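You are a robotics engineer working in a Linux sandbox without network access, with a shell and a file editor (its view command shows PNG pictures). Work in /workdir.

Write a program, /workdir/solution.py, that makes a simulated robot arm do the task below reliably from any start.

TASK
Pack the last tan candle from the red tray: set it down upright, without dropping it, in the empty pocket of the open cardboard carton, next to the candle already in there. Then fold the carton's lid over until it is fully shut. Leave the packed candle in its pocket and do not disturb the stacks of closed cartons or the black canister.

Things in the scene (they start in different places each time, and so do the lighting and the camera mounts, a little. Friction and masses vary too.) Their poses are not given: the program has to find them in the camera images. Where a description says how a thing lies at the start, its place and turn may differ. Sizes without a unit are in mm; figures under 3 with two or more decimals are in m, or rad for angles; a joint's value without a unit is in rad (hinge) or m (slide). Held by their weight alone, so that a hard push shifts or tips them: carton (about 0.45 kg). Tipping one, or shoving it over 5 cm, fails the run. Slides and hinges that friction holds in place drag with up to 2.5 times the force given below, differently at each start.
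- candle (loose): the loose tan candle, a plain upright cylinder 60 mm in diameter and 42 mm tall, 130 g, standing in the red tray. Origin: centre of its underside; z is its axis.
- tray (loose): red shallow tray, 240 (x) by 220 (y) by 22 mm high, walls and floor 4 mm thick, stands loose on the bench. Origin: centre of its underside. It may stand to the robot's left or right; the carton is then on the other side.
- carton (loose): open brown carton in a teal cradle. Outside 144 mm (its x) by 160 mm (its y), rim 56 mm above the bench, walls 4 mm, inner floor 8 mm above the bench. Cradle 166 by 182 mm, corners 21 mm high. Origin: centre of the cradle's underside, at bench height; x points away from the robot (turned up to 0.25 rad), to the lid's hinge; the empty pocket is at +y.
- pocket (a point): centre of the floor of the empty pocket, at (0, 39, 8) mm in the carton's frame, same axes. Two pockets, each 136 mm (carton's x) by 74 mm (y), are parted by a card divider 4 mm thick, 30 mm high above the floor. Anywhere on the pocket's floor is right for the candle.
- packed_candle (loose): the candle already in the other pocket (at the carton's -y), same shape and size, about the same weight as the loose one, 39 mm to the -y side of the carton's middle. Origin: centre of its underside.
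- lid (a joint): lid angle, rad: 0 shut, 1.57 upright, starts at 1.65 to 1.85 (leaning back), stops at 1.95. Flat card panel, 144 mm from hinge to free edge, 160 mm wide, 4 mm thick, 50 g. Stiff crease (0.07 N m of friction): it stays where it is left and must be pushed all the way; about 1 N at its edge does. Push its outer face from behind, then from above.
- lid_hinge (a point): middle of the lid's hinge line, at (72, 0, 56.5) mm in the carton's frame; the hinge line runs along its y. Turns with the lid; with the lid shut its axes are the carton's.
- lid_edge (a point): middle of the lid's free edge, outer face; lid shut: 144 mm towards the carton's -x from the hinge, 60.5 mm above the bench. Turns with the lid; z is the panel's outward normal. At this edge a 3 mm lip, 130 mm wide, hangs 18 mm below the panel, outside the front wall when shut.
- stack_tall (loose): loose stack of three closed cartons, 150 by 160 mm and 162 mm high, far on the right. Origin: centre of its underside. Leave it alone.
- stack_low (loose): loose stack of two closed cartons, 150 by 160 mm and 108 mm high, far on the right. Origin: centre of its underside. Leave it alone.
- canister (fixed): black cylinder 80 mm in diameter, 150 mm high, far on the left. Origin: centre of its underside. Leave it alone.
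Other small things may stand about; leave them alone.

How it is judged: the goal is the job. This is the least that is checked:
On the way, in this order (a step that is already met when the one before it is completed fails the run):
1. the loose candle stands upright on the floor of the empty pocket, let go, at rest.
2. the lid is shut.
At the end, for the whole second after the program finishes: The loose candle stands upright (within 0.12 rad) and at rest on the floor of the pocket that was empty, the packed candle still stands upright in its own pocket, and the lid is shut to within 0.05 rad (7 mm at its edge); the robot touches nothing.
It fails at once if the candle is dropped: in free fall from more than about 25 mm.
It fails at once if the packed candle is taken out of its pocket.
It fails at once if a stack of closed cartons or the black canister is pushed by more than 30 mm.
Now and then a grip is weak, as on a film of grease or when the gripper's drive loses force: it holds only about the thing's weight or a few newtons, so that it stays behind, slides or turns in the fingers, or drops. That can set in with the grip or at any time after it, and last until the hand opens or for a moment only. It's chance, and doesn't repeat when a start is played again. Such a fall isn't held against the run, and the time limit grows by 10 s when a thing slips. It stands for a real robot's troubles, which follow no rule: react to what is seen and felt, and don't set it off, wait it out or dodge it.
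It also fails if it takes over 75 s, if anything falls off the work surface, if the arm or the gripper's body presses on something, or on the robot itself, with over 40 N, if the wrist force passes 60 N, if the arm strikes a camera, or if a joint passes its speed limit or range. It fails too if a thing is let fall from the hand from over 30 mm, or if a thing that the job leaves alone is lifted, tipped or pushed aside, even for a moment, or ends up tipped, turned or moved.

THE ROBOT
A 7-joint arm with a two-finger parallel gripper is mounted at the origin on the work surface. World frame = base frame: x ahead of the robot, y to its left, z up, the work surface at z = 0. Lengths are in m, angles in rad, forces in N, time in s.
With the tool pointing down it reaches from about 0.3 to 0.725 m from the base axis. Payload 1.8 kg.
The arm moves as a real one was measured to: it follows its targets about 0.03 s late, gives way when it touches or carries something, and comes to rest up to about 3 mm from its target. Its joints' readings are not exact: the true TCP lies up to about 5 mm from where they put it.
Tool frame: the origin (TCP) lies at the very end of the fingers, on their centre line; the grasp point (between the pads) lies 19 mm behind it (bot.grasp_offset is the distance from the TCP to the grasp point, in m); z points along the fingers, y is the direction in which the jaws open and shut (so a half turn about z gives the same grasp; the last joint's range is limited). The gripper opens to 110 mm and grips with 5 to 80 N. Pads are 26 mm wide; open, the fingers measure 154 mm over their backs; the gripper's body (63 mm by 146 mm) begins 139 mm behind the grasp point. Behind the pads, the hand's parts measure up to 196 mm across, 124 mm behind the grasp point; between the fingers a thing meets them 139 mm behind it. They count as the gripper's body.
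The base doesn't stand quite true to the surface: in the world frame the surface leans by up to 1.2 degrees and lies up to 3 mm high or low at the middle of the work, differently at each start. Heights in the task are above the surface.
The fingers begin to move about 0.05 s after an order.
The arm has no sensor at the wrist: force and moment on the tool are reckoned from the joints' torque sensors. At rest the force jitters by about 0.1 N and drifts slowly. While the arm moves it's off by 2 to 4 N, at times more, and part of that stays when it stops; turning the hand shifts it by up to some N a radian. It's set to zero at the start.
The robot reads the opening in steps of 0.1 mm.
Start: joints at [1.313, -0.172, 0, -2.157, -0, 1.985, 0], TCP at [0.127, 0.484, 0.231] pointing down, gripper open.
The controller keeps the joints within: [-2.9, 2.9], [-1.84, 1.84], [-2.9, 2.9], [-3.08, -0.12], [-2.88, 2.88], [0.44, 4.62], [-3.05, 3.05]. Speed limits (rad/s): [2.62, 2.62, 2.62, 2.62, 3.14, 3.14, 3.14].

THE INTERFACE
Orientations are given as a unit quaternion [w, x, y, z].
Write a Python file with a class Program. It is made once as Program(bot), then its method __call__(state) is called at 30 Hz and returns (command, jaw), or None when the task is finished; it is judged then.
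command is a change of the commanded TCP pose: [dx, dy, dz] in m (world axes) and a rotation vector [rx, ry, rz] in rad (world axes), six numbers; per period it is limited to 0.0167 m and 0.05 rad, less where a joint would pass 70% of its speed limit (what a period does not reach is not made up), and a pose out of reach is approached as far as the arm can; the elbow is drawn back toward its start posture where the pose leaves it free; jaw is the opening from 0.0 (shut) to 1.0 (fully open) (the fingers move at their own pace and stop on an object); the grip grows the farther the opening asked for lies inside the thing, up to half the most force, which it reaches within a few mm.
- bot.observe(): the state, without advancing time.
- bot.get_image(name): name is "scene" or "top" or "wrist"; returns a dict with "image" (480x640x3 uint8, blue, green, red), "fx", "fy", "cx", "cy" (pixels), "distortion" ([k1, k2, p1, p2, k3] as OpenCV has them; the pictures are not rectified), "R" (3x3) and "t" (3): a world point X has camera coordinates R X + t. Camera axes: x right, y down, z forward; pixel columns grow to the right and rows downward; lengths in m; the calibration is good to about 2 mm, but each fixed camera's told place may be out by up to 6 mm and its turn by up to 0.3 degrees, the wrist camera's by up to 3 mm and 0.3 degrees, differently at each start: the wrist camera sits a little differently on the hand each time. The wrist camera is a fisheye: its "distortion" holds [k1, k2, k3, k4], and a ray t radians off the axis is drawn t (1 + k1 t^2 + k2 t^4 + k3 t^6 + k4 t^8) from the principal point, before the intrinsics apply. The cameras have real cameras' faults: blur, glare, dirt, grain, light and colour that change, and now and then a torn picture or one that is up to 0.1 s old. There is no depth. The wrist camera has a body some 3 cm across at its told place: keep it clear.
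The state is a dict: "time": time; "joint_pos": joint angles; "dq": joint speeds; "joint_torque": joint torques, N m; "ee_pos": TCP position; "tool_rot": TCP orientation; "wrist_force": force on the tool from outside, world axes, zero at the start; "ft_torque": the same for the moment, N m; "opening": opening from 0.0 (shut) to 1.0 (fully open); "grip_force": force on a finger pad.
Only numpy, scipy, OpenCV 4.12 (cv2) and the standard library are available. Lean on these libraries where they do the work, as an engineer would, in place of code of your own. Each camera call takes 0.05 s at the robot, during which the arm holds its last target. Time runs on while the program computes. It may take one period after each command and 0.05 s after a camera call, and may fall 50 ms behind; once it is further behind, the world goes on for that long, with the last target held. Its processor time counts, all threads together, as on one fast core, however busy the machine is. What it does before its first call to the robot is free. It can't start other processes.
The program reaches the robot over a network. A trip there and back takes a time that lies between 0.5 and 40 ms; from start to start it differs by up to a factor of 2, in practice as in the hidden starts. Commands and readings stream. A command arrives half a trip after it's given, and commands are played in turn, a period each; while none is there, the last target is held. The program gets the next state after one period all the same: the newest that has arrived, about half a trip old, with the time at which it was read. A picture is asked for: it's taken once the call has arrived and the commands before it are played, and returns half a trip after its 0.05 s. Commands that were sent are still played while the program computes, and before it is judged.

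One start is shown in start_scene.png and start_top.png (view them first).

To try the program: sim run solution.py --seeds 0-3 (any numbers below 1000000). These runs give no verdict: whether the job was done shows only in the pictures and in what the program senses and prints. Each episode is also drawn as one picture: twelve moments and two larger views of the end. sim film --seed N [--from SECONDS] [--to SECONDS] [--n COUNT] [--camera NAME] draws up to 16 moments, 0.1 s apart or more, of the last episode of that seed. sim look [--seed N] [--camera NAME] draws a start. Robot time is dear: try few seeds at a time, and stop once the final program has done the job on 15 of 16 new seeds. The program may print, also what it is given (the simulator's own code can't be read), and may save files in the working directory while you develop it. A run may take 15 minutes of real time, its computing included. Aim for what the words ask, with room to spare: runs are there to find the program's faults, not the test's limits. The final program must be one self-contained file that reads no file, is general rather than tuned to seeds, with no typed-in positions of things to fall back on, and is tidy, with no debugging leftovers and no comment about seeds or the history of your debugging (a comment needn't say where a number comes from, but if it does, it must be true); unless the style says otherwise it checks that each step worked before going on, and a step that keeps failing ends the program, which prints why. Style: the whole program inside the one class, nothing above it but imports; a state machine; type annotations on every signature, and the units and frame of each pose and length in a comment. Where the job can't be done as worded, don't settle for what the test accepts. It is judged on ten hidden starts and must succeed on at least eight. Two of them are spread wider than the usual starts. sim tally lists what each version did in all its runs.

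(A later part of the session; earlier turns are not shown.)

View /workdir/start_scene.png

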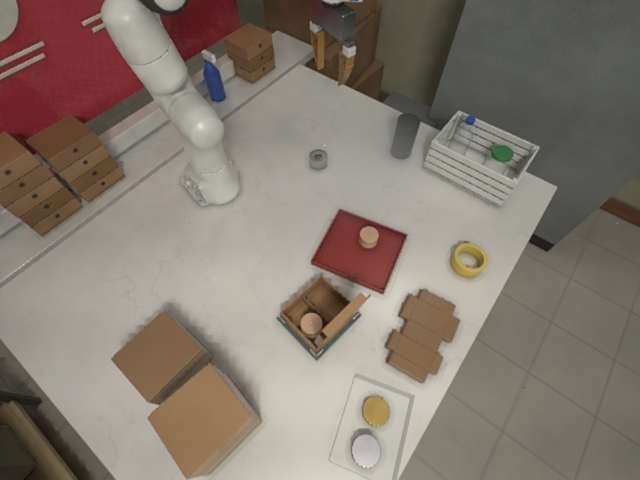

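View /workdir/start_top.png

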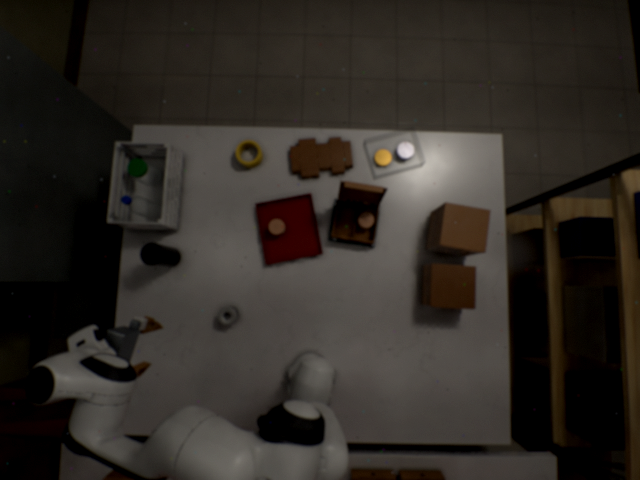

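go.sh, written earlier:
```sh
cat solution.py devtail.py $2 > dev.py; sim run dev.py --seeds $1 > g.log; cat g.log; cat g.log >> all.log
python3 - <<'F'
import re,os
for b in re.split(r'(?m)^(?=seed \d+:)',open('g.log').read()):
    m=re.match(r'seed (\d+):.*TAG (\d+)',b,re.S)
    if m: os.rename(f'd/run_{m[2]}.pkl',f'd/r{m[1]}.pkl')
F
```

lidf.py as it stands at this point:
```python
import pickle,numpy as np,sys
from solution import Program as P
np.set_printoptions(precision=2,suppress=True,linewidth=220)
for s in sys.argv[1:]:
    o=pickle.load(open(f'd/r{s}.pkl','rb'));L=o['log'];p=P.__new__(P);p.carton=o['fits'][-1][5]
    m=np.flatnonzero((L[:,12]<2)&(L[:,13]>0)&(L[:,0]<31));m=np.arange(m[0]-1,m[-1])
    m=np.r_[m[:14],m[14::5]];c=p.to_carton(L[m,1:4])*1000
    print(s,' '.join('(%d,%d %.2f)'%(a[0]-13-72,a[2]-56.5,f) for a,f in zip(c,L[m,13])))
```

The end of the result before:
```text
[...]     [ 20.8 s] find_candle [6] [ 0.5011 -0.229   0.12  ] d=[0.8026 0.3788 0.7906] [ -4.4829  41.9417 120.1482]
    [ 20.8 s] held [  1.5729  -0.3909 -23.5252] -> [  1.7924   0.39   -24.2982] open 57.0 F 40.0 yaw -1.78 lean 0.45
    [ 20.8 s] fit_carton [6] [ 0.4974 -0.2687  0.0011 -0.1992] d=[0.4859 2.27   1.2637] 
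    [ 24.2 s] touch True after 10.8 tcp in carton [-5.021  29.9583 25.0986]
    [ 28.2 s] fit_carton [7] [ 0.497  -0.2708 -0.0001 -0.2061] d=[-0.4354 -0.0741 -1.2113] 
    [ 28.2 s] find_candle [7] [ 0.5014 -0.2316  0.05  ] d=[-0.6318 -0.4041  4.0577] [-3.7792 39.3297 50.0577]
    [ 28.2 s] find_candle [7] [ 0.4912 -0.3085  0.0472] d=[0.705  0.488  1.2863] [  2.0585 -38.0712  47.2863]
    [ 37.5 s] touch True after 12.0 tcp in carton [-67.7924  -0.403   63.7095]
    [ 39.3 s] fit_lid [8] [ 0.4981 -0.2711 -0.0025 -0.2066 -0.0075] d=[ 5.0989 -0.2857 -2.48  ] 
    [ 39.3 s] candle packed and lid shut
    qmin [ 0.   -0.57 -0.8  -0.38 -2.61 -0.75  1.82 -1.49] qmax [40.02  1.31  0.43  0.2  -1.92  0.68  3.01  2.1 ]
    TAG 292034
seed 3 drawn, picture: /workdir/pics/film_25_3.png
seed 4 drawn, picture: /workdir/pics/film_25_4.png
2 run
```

```bash
cd /workdir; sed -i 's/s.pose,st\[/s.pose[:5],st[/' devtail.py; sim film --seed 4 --from 30.5 --to 38 --n 12; python3 - <<'E'
import pickle,numpy as np
np.set_printoptions(precision=2,suppress=True,linewidth=200)
for s,a in((3,26.5),(4,30)):
    L=pickle.load(open(f'd/r{s}.pkl','rb'))['log'];v=np.abs(L[3:,15:]-L[:-3,15:])/(L[3:,:1]-L[:-3,:1])/[2.62,2.62,2.62,2.62,3.14,3.14,3.14]
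    print([(round(L[i,0],1).item(),v[i].argmax().item()) for i in np.flatnonzero(v.max(1)>.55)[::3]])
    print(' '.join('%.1f:%d/%.1f'%(r[0],r[13],r[14]) for r in L[L[:,0]>a][::5]))
E
cp $(ls -t pics/part* | head -1) m.png
```

View /workdir/m.png

```bash
cd /workdir; bash go.sh 5-9 | cut -c1-170
```

```text
picture: /workdir/pics/part_4_4.png
[(25.6, 5), (25.7, 5)]
26.5:109/0.0 26.7:109/0.0 26.9:109/0.0 27.0:109/0.0 27.2:109/0.0 27.4:109/0.0 27.5:109/0.0 27.7:109/0.0 27.9:109/0.0 28.0:109/0.0 28.2:104/0.0 28.4:93/0.0 28.5:79/0.0 28.7:66/1.0 28.9:55/4.1 29.0:47/3.9 29.2:40/3.3 29.4:34/2.1 29.5:28/2.1 29.7:27/2.2 29.9:27/2.3 30.0:30/0.0 30.2:42/0.0 30.4:47/0.0 30.5:47/0.0 30.7:47/0.0 30.9:47/0.0 31.0:47/0.0 31.2:47/0.0 31.4:47/0.0 31.5:47/0.0 31.7:47/0.7 31.9:47/0.7 32.0:47/0.7 32.2:47/0.8 32.4:47/0.7 32.5:47/0.7 32.7:47/0.5 32.9:47/0.0 33.0:47/0.0 33.2:47/0.0 33.4:47/0.6 33.5:47/0.6 33.7:47/0.6 33.9:47/0.6 34.0:47/0.6 34.2:47/0.6 34.4:47/2.4 34.5:47/4.3 34.7:47/0.2 34.9:47/0.0 35.0:47/0.0 35.2:47/0.0 35.4:47/0.0 35.5:47/0.0 35.7:47/0.0 35.9:47/0.0 36.0:47/0.0
[(17.0, 6), (17.1, 6), (17.2, 6), (17.3, 6), (17.4, 6), (17.5, 6), (28.9, 5)]
30.0:109/0.0 30.2:109/0.0 30.3:109/0.0 30.5:109/0.0 30.7:109/0.0 30.8:109/0.0 31.0:109/0.0 31.2:109/0.0 31.3:109/0.0 31.5:102/0.0 31.7:90/0.0 31.8:77/0.7 32.0:64/0.6 32.2:53/0.4 32.3:46/0.4 32.5:39/0.3 32.7:32/0.3 32.8:28/0.3 33.0:27/0.3 33.2:27/0.3 33.3:32/0.0 33.5:44/0.0 33.7:47/0.0 33.8:47/0.0 34.0:47/0.0 34.2:47/0.0 34.3:47/0.0 34.5:47/0.0 34.7:47/0.0 34.8:47/0.0 35.0:47/0.3 35.2:47/0.3 35.3:47/0.3 35.5:47/0.3 35.7:47/0.3 35.8:47/0.2 36.0:47/0.0 36.2:47/0.0 36.3:47/0.0 36.5:47/0.0 36.7:47/0.2 36.8:47/0.2 37.0:47/0.2 37.2:47/0.2 37.3:47/2.1 37.5:47/4.4 37.7:47/2.4 37.8:47/0.0 38.0:47/0.0 38.2:47/0.0 38.3:47/0.0 38.5:47/0.0 38.7:47/0.0 38.8:47/0.0 39.0:47/0.0
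```

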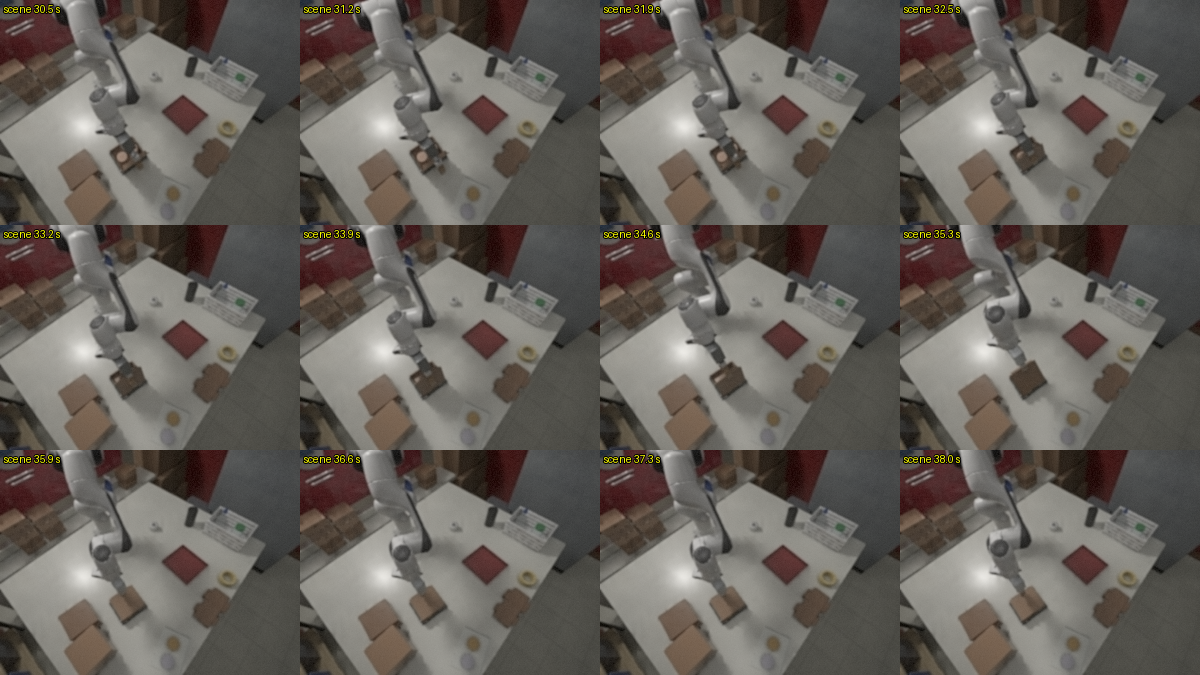

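```text
seed 5: ran (35.88 s, 0.34 s of it while the program computed)
  peaks (forces smoothed over 0.04 s; joint_speed as a share of its limit): {'wrist_N': 7.39, 'joint_speed': 0.42}
  printed:
    [  4.0 s] fit_carton [2] [ 0.3706  0.2474  0.0049 -0.106 ] d=[ 1.6251 -0.6455  4.9111] 
    [  5.3 s] fit_carton [3] [ 0.3701  0.2474  0.0029 -0.108 ] d=[-0.5441  0.0804 -1.9922] 
    [  8.9 s] find_candle [4] [ 0.4746 -0.1116  0.0376] d=[ 0.0882 -0.5894 -8.3619] [ 142.6086 -345.6631   34.7192]
    [ 13.2 s] find_candle [5] [ 0.4739 -0.1116  0.1225] d=[ 0.8153 -1.093   1.3835] [ 141.9142 -345.7777  119.5399]
    [ 13.2 s] held [  1.5484   0.     -22.3745] -> [  1.9719   0.7662 -23.7095] open 57.0 F 40.0 yaw -1.84 lean 0.45
    [ 16.1 s] find_candle [6] [0.37   0.2867 0.1236] d=[1.9927 0.2057 1.2538] [ -4.3553  38.9989 120.6923]
    [ 16.1 s] held [  1.9719   0.7662 -23.7095] -> [  2.339    0.2461 -25.0027] open 57.0 F 40.0 yaw -1.68 lean 0.45
    [ 16.1 s] fit_carton [6] [ 0.3692  0.2482  0.0013 -0.1052] d=[-0.9261  0.7462 -1.6468] 
    [ 19.5 s] touch True after 8.4 tcp in carton [-4.4178 30.2604 26.2513]
    [ 23.4 s] fit_carton [7] [ 0.3696  0.2478  0.002  -0.1035] d=[ 0.4133 -0.4276  0.6781] 
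    [ 23.4 s] find_candle [7] [0.3703 0.2886 0.0477] d=[-0.3335 -0.9726 -0.2887] [-3.5252 40.6721 45.7113]
    [ 23.4 s] find_candle [7] [0.3859 0.2069 0.0448] d=[ 0.8402 -0.584  -3.177 ] [ 20.4467 -38.9707  42.823 ]
    [ 32.7 s] touch True after 13.4 tcp in carton [-68.9173   0.1909  62.2642]
    [ 34.5 s] fit_lid [8] [ 0.3695  0.2473  0.0017 -0.1122 -0.0048] d=[ 5.9428 -0.4406 -0.2075] 
    [ 34.5 s] candle packed and lid shut
    qmin [ 0.08 -0.5  -0.26 -2.73 -0.68  1.78 -0.  ] qmax [ 1.31  0.32  0.31 -2.04 -0.    2.73  2.87]
    TAG 358041
seed 6: ran (38.33 s, 0.38 s of it while the program computed)
  peaks (forces smoothed over 0.04 s; joint_speed as a share of its limit): {'wrist_N': 5.74, 'joint_speed': 0.56}
  printed:
    [  4.7 s] fit_carton [2] [ 0.4484 -0.2605  0.0052 -0.0607] d=[0.448  0.4983 5.1969] 
    [  6.5 s] fit_carton [3] [ 0.4482 -0.26    0.003  -0.0606] d=[-0.2059  0.456  -2.2313] 
    [ 10.5 s] find_candle [4] [0.6751 0.1289 0.0444] d=[-0.3503 -0.0852 -1.5637] [202.9326 401.9897  41.4706]
    [ 14.3 s] find_candle [5] [0.6735 0.1279 0.1216] d=[0.6993 0.9102 1.5551] [201.3003 400.8877 118.6108]
    [ 14.3 s] held [  1.7072   0.     -22.1591] -> [  1.7918   0.7525 -23.8405] open 56.9 F 40.0 yaw -0.22 lean 0.45
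    [ 17.8 s] find_candle [6] [ 0.4444 -0.22    0.1228] d=[-0.2854 -1.3367 -0.4336] [ -6.2278  39.7598 119.7939]
    [ 17.8 s] held [  1.7918   0.7525 -23.8405] -> [  1.4079   1.0269 -23.5384] open 56.9 F 40.0 yaw -1.63 lean 0.45
    [ 17.8 s] fit_carton [6] [ 0.4486 -0.2556  0.0027 -0.0508] d=[ 0.3742  4.4233 -0.2625] 
    [ 21.2 s] touch True after 9.8 tcp in carton [-4.6535 29.8474 26.2874]
    [ 25.2 s] fit_carton [7] [ 0.4483 -0.26    0.0027 -0.0619] d=[-0.277  -0.3787  0.0263] 
    [ 25.2 s] find_candle [7] [ 0.4467 -0.2209  0.0491] d=[0.4702 0.1679 0.363 ] [-4.0324 38.9181 46.363 ]
    [ 25.2 s] find_candle [7] [ 0.4308 -0.3002  0.0511] d=[-0.1278  0.2741  2.4092] [-15.0229 -41.1601  48.4092]
    [ 34.5 s] touch True after 16.1 tcp in carton [-68.3315  -0.5814  60.1122]
    [ 36.9 s] fit_lid [8] [ 0.4472 -0.2595  0.0014 -0.0585 -0.0025] d=[ 4.8873  0.4688 -1.3511] 
    [ 36.9 s] candle packed and lid shut
    qmin [-0.61 -0.89 -0.35 -2.66 -0.8   1.77 -0.  ] qmax [ 1.31  0.42  0.18 -1.98  0.63  2.93  2.07]
    TAG 531838
seed 7: ran (36.32 s, 0.2 s of it while the program computed)
  peaks (forces smoothed over 0.04 s; joint_speed as a share of its limit): {'wrist_N': 9.1, 'joint_speed': 0.75}
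  printed:
    [  4.7 s] fit_carton [2] [ 0.5473  0.1542  0.0053 -0.1283] d=[ 2.2867 -0.8204  5.2521] 
    [  6.5 s] fit_carton [3] [ 0.5475  0.1542  0.0035 -0.1269] d=[ 0.1685 -0.0184 -1.7748] 
    [ 11.0 s] find_candle [4] [ 0.4575 -0.1947  0.0434] d=[-0.5175  0.3421 -2.6129] [ -45.0902 -357.4027   39.9099]
    [ 15.3 s] find_candle [5] [ 0.4566 -0.1938  0.1139] d=[ 0.1043 -0.7908 -0.1703] [ -46.0406 -356.697   110.4173]
    [ 15.3 s] held [  1.0705   0.     -22.5862] -> [  1.1969  -0.6957 -22.3055] open 57.0 F 40.0 yaw 0.21 lean 0.45
    [ 21.0 s] find_candle [6] [0.5499 0.1982 0.1388] d=[ 0.3994  4.1416 16.6905] [ -3.1077  44.0211 135.3584]
    [ 21.0 s] held [  1.1969  -0.6957 -22.3055] -> [  4.502   -2.0461 -39.1812] open 57.0 F 40.0 yaw -1.70 lean 0.45
    [ 21.0 s] fit_carton [6] [ 0.547   0.1532  0.0022 -0.1219] d=[-0.4655 -1.0093 -1.3244] 
    [ 22.9 s] the candle met something 20 mm above the pocket's floor
    [ 24.5 s] find_candle [7] [0.5475 0.1931 0.1375] d=[-0.0241  0.1853  0.5495] [ -4.369   39.6943 135.3164]
    [ 24.5 s] held [  4.502   -2.0461 -39.1812] -> [  4.5804  -1.9981 -39.7554] open 57.0 F 40.0 yaw -1.69 lean 0.45
    [ 24.5 s] fit_carton [7] [ 0.5473  0.1526  0.0016 -0.1267] d=[ 0.2838 -0.5993 -0.5918] 
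    [ 26.5 s] the candle met something 20 mm above the pocket's floor
    [ 28.1 s] find_candle [8] [0.5473 0.1923 0.137 ] d=[-0.0557 -0.1328 -0.5351] [ -4.9652  39.4396 135.4427]
    [ 28.1 s] held [  4.5804  -1.9981 -39.7554] -> [  4.4748  -1.9594 -39.2148] open 57.0 F 40.0 yaw -1.70 lean 0.45
    [ 28.1 s] fit_carton [8] [ 0.5478  0.152   0.0016 -0.1306] d=[ 0.5717 -0.5415 -0.0012] 
    [ 30.0 s] the candle met something 20 mm above the pocket's floor
    [ 31.7 s] find_candle [9] [0.5485 0.1917 0.1369] d=[-0.0142 -0.0239  0.0087] [ -4.5498  39.4442 135.3187]
    [ 31.7 s] held [  4.4748  -1.9594 -39.2148] -> [  4.5043  -1.9488 -39.2141] open 57.0 F 40.0 yaw -1.70 lean 0.45
    [ 31.7 s] fit_carton [9] [ 0.5486  0.1515  0.0016 -0.1382] d=[ 0.7181 -0.5368 -0.0067] 
    [ 33.7 s] the candle met something 19 mm above the pocket's floor
    [ 35.0 s] stopped in set_down: no success in 4 tries
    qmin [-1.74 -1.05 -1.66 -2.88 -0.34  1.8  -1.28] qmax [ 1.31  0.06  2.04 -1.71  0.59  3.08  2.11]
    TAG 329359
seed 8: ran (37.56 s, 0.38 s of it while the program computed)
  peaks (forces smoothed over 0.04 s; joint_speed as a share of its limit): {'wrist_N': 7.15, 'joint_speed': 0.59}
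  printed:
    [  4.7 s] fit_carton [2] [ 0.4723 -0.1086  0.0019  0.1431] d=[ 0.32  -1.574  1.871] 
    [  6.5 s] fit_carton [3] [ 0.4715 -0.1086  0.0004  0.1433] d=[-0.843  -0.035  -1.4295] 
    [  9.6 s] find_candle [4] [0.4631 0.2881 0.0407] d=[-0.8554  0.1092 -5.3218] [ 48.395  393.8435  40.2367]
    [ 13.8 s] find_candle [5] [0.4626 0.287  0.1177] d=[ 1.9792  0.9403 -0.9334] [ 47.7424 392.8238 117.2725]
    [ 13.8 s] held [  1.6876   0.     -22.5414] -> [  1.8898  -0.2934 -21.4027] open 57.0 F 40.0 yaw -1.27 lean 0.45
    [ 16.5 s] find_candle [6] [ 0.459  -0.072   0.1165] d=[ 0.4778 -0.3896 -2.3155] [ -7.1322  38.0538 116.0833]
    [ 16.5 s] held [  1.8898  -0.2934 -21.4027] -> [  1.0701   0.787  -19.1964] open 57.0 F 40.0 yaw -1.43 lean 0.45
    [ 16.5 s] fit_carton [6] [ 0.4715 -0.1049 -0.0006  0.1497] d=[ 0.0143  3.6975 -1.0459] 
    [ 20.3 s] touch True after 14.9 tcp in carton [-5.0901 31.3881 25.3492]
    [ 24.3 s] fit_carton [7] [ 0.4714 -0.1084  0.0003  0.142 ] d=[-0.0526  0.4764  0.9017] 
    [ 24.3 s] find_candle [7] [ 0.463  -0.0707  0.052 ] d=[ 0.1067 -0.8323  5.7212] [-2.982  38.5856 51.7212]
    [ 24.3 s] find_candle [7] [ 0.4765 -0.149   0.0491] d=[-0.4358 -0.4096  2.7644] [ -0.7017 -40.8287  48.7644]
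    [ 33.7 s] touch True after 16.0 tcp in carton [-68.3556  -0.6161  60.0916]
    [ 36.2 s] fit_lid [8] [ 0.4659 -0.1092 -0.0009  0.1474 -0.0139] d=[ 4.4805  1.1961 -1.1923] 
    [ 36.2 s] candle packed and lid shut
    qmin [-0.3  -0.67 -0.33 -2.7  -0.78  1.76 -0.  ] qmax [ 1.31  0.41  0.45 -1.92  0.55  2.91  2.36]
    TAG 655648
seed 9: ran (36.49 s, 0.33 s of it while the program computed)
  peaks (forces smoothed over 0.04 s; joint_speed as a share of its limit): {'wrist_N': 8.95, 'joint_speed': 0.55}
  printed:
    [  4.0 s] fit_carton [2] [0.4005 0.1726 0.0014 0.1393] d=[-0.5462  0.5596  1.4325] 
    [  5.2 s] fit_carton [3] [0.4    0.1721 0.     0.1398] d=[-0.4581 -0.5021 -1.4132] 
    [  9.1 s] find_candle [4] [ 0.4245 -0.2817  0.0438] d=[-0.4628  0.3162 -2.2212] [ -38.9458 -452.7325   43.7595]
    [ 13.3 s] find_candle [5] [ 0.4227 -0.2814  0.1181] d=[-0.3351 -0.7442  0.1311] [ -40.7766 -452.2139  118.0313]
    [ 13.3 s] held [  1.494    0.     -21.8627] -> [  0.2968   1.4183 -22.5832] open 57.0 F 40.0 yaw -1.18 lean 0.45
    [ 16.3 s] find_candle [6] [0.389  0.21   0.1194] d=[0.1182 0.0474 1.8591] [ -5.5705  39.0715 119.3568]
    [ 16.3 s] held [  0.2968   1.4183 -22.5832] -> [  1.1817   1.2434 -24.2546] open 57.0 F 40.0 yaw -1.43 lean 0.45
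    [ 16.3 s] fit_carton [6] [ 0.3983  0.1752 -0.0016  0.1482] d=[-1.6692  3.1265 -1.6432] 
    [ 19.8 s] touch True after 11.0 tcp in carton [-3.7392 29.4479 25.1422]
    [ 23.8 s] fit_carton [7] [ 0.3999  0.1724 -0.0003  0.141 ] d=[-0.414   1.2249  1.2802] 
    [ 23.8 s] find_candle [7] [0.3905 0.2117 0.0469] d=[ 0.5457 -0.7754  1.2739] [-3.8133 40.273  47.2739]
    [ 23.8 s] find_candle [7] [0.4029 0.1339 0.0472] d=[0.4877 0.1056 1.538 ] [ -2.4725 -38.5424  47.538 ]
    [ 33.3 s] touch True after 15.5 tcp in carton [-68.8449   0.1199  59.6247]
    [ 35.1 s] fit_lid [8] [ 0.3991  0.1721 -0.0016  0.1334 -0.0011] d=[ 5.1578  1.6697 -1.2171] 
    [ 35.1 s] candle packed and lid shut
    qmin [-0.51 -0.61 -0.44 -2.86 -1.17  1.87 -0.  ] qmax [ 1.31  0.18  0.62 -2.14  0.02  2.97  2.49]
    TAG 247975
seed 5 drawn, picture: /workdir/pics/film_30_5.png
seed 6 drawn, picture: /workdir/pics/film_30_6.png
seed 7 drawn, picture: /workdir/pics/film_30_7.png
seed 8 drawn, picture: /workdir/pics/film_30_8.png
seed 9 drawn, picture: /workdir/pics/film_30_9.png
5 run
```

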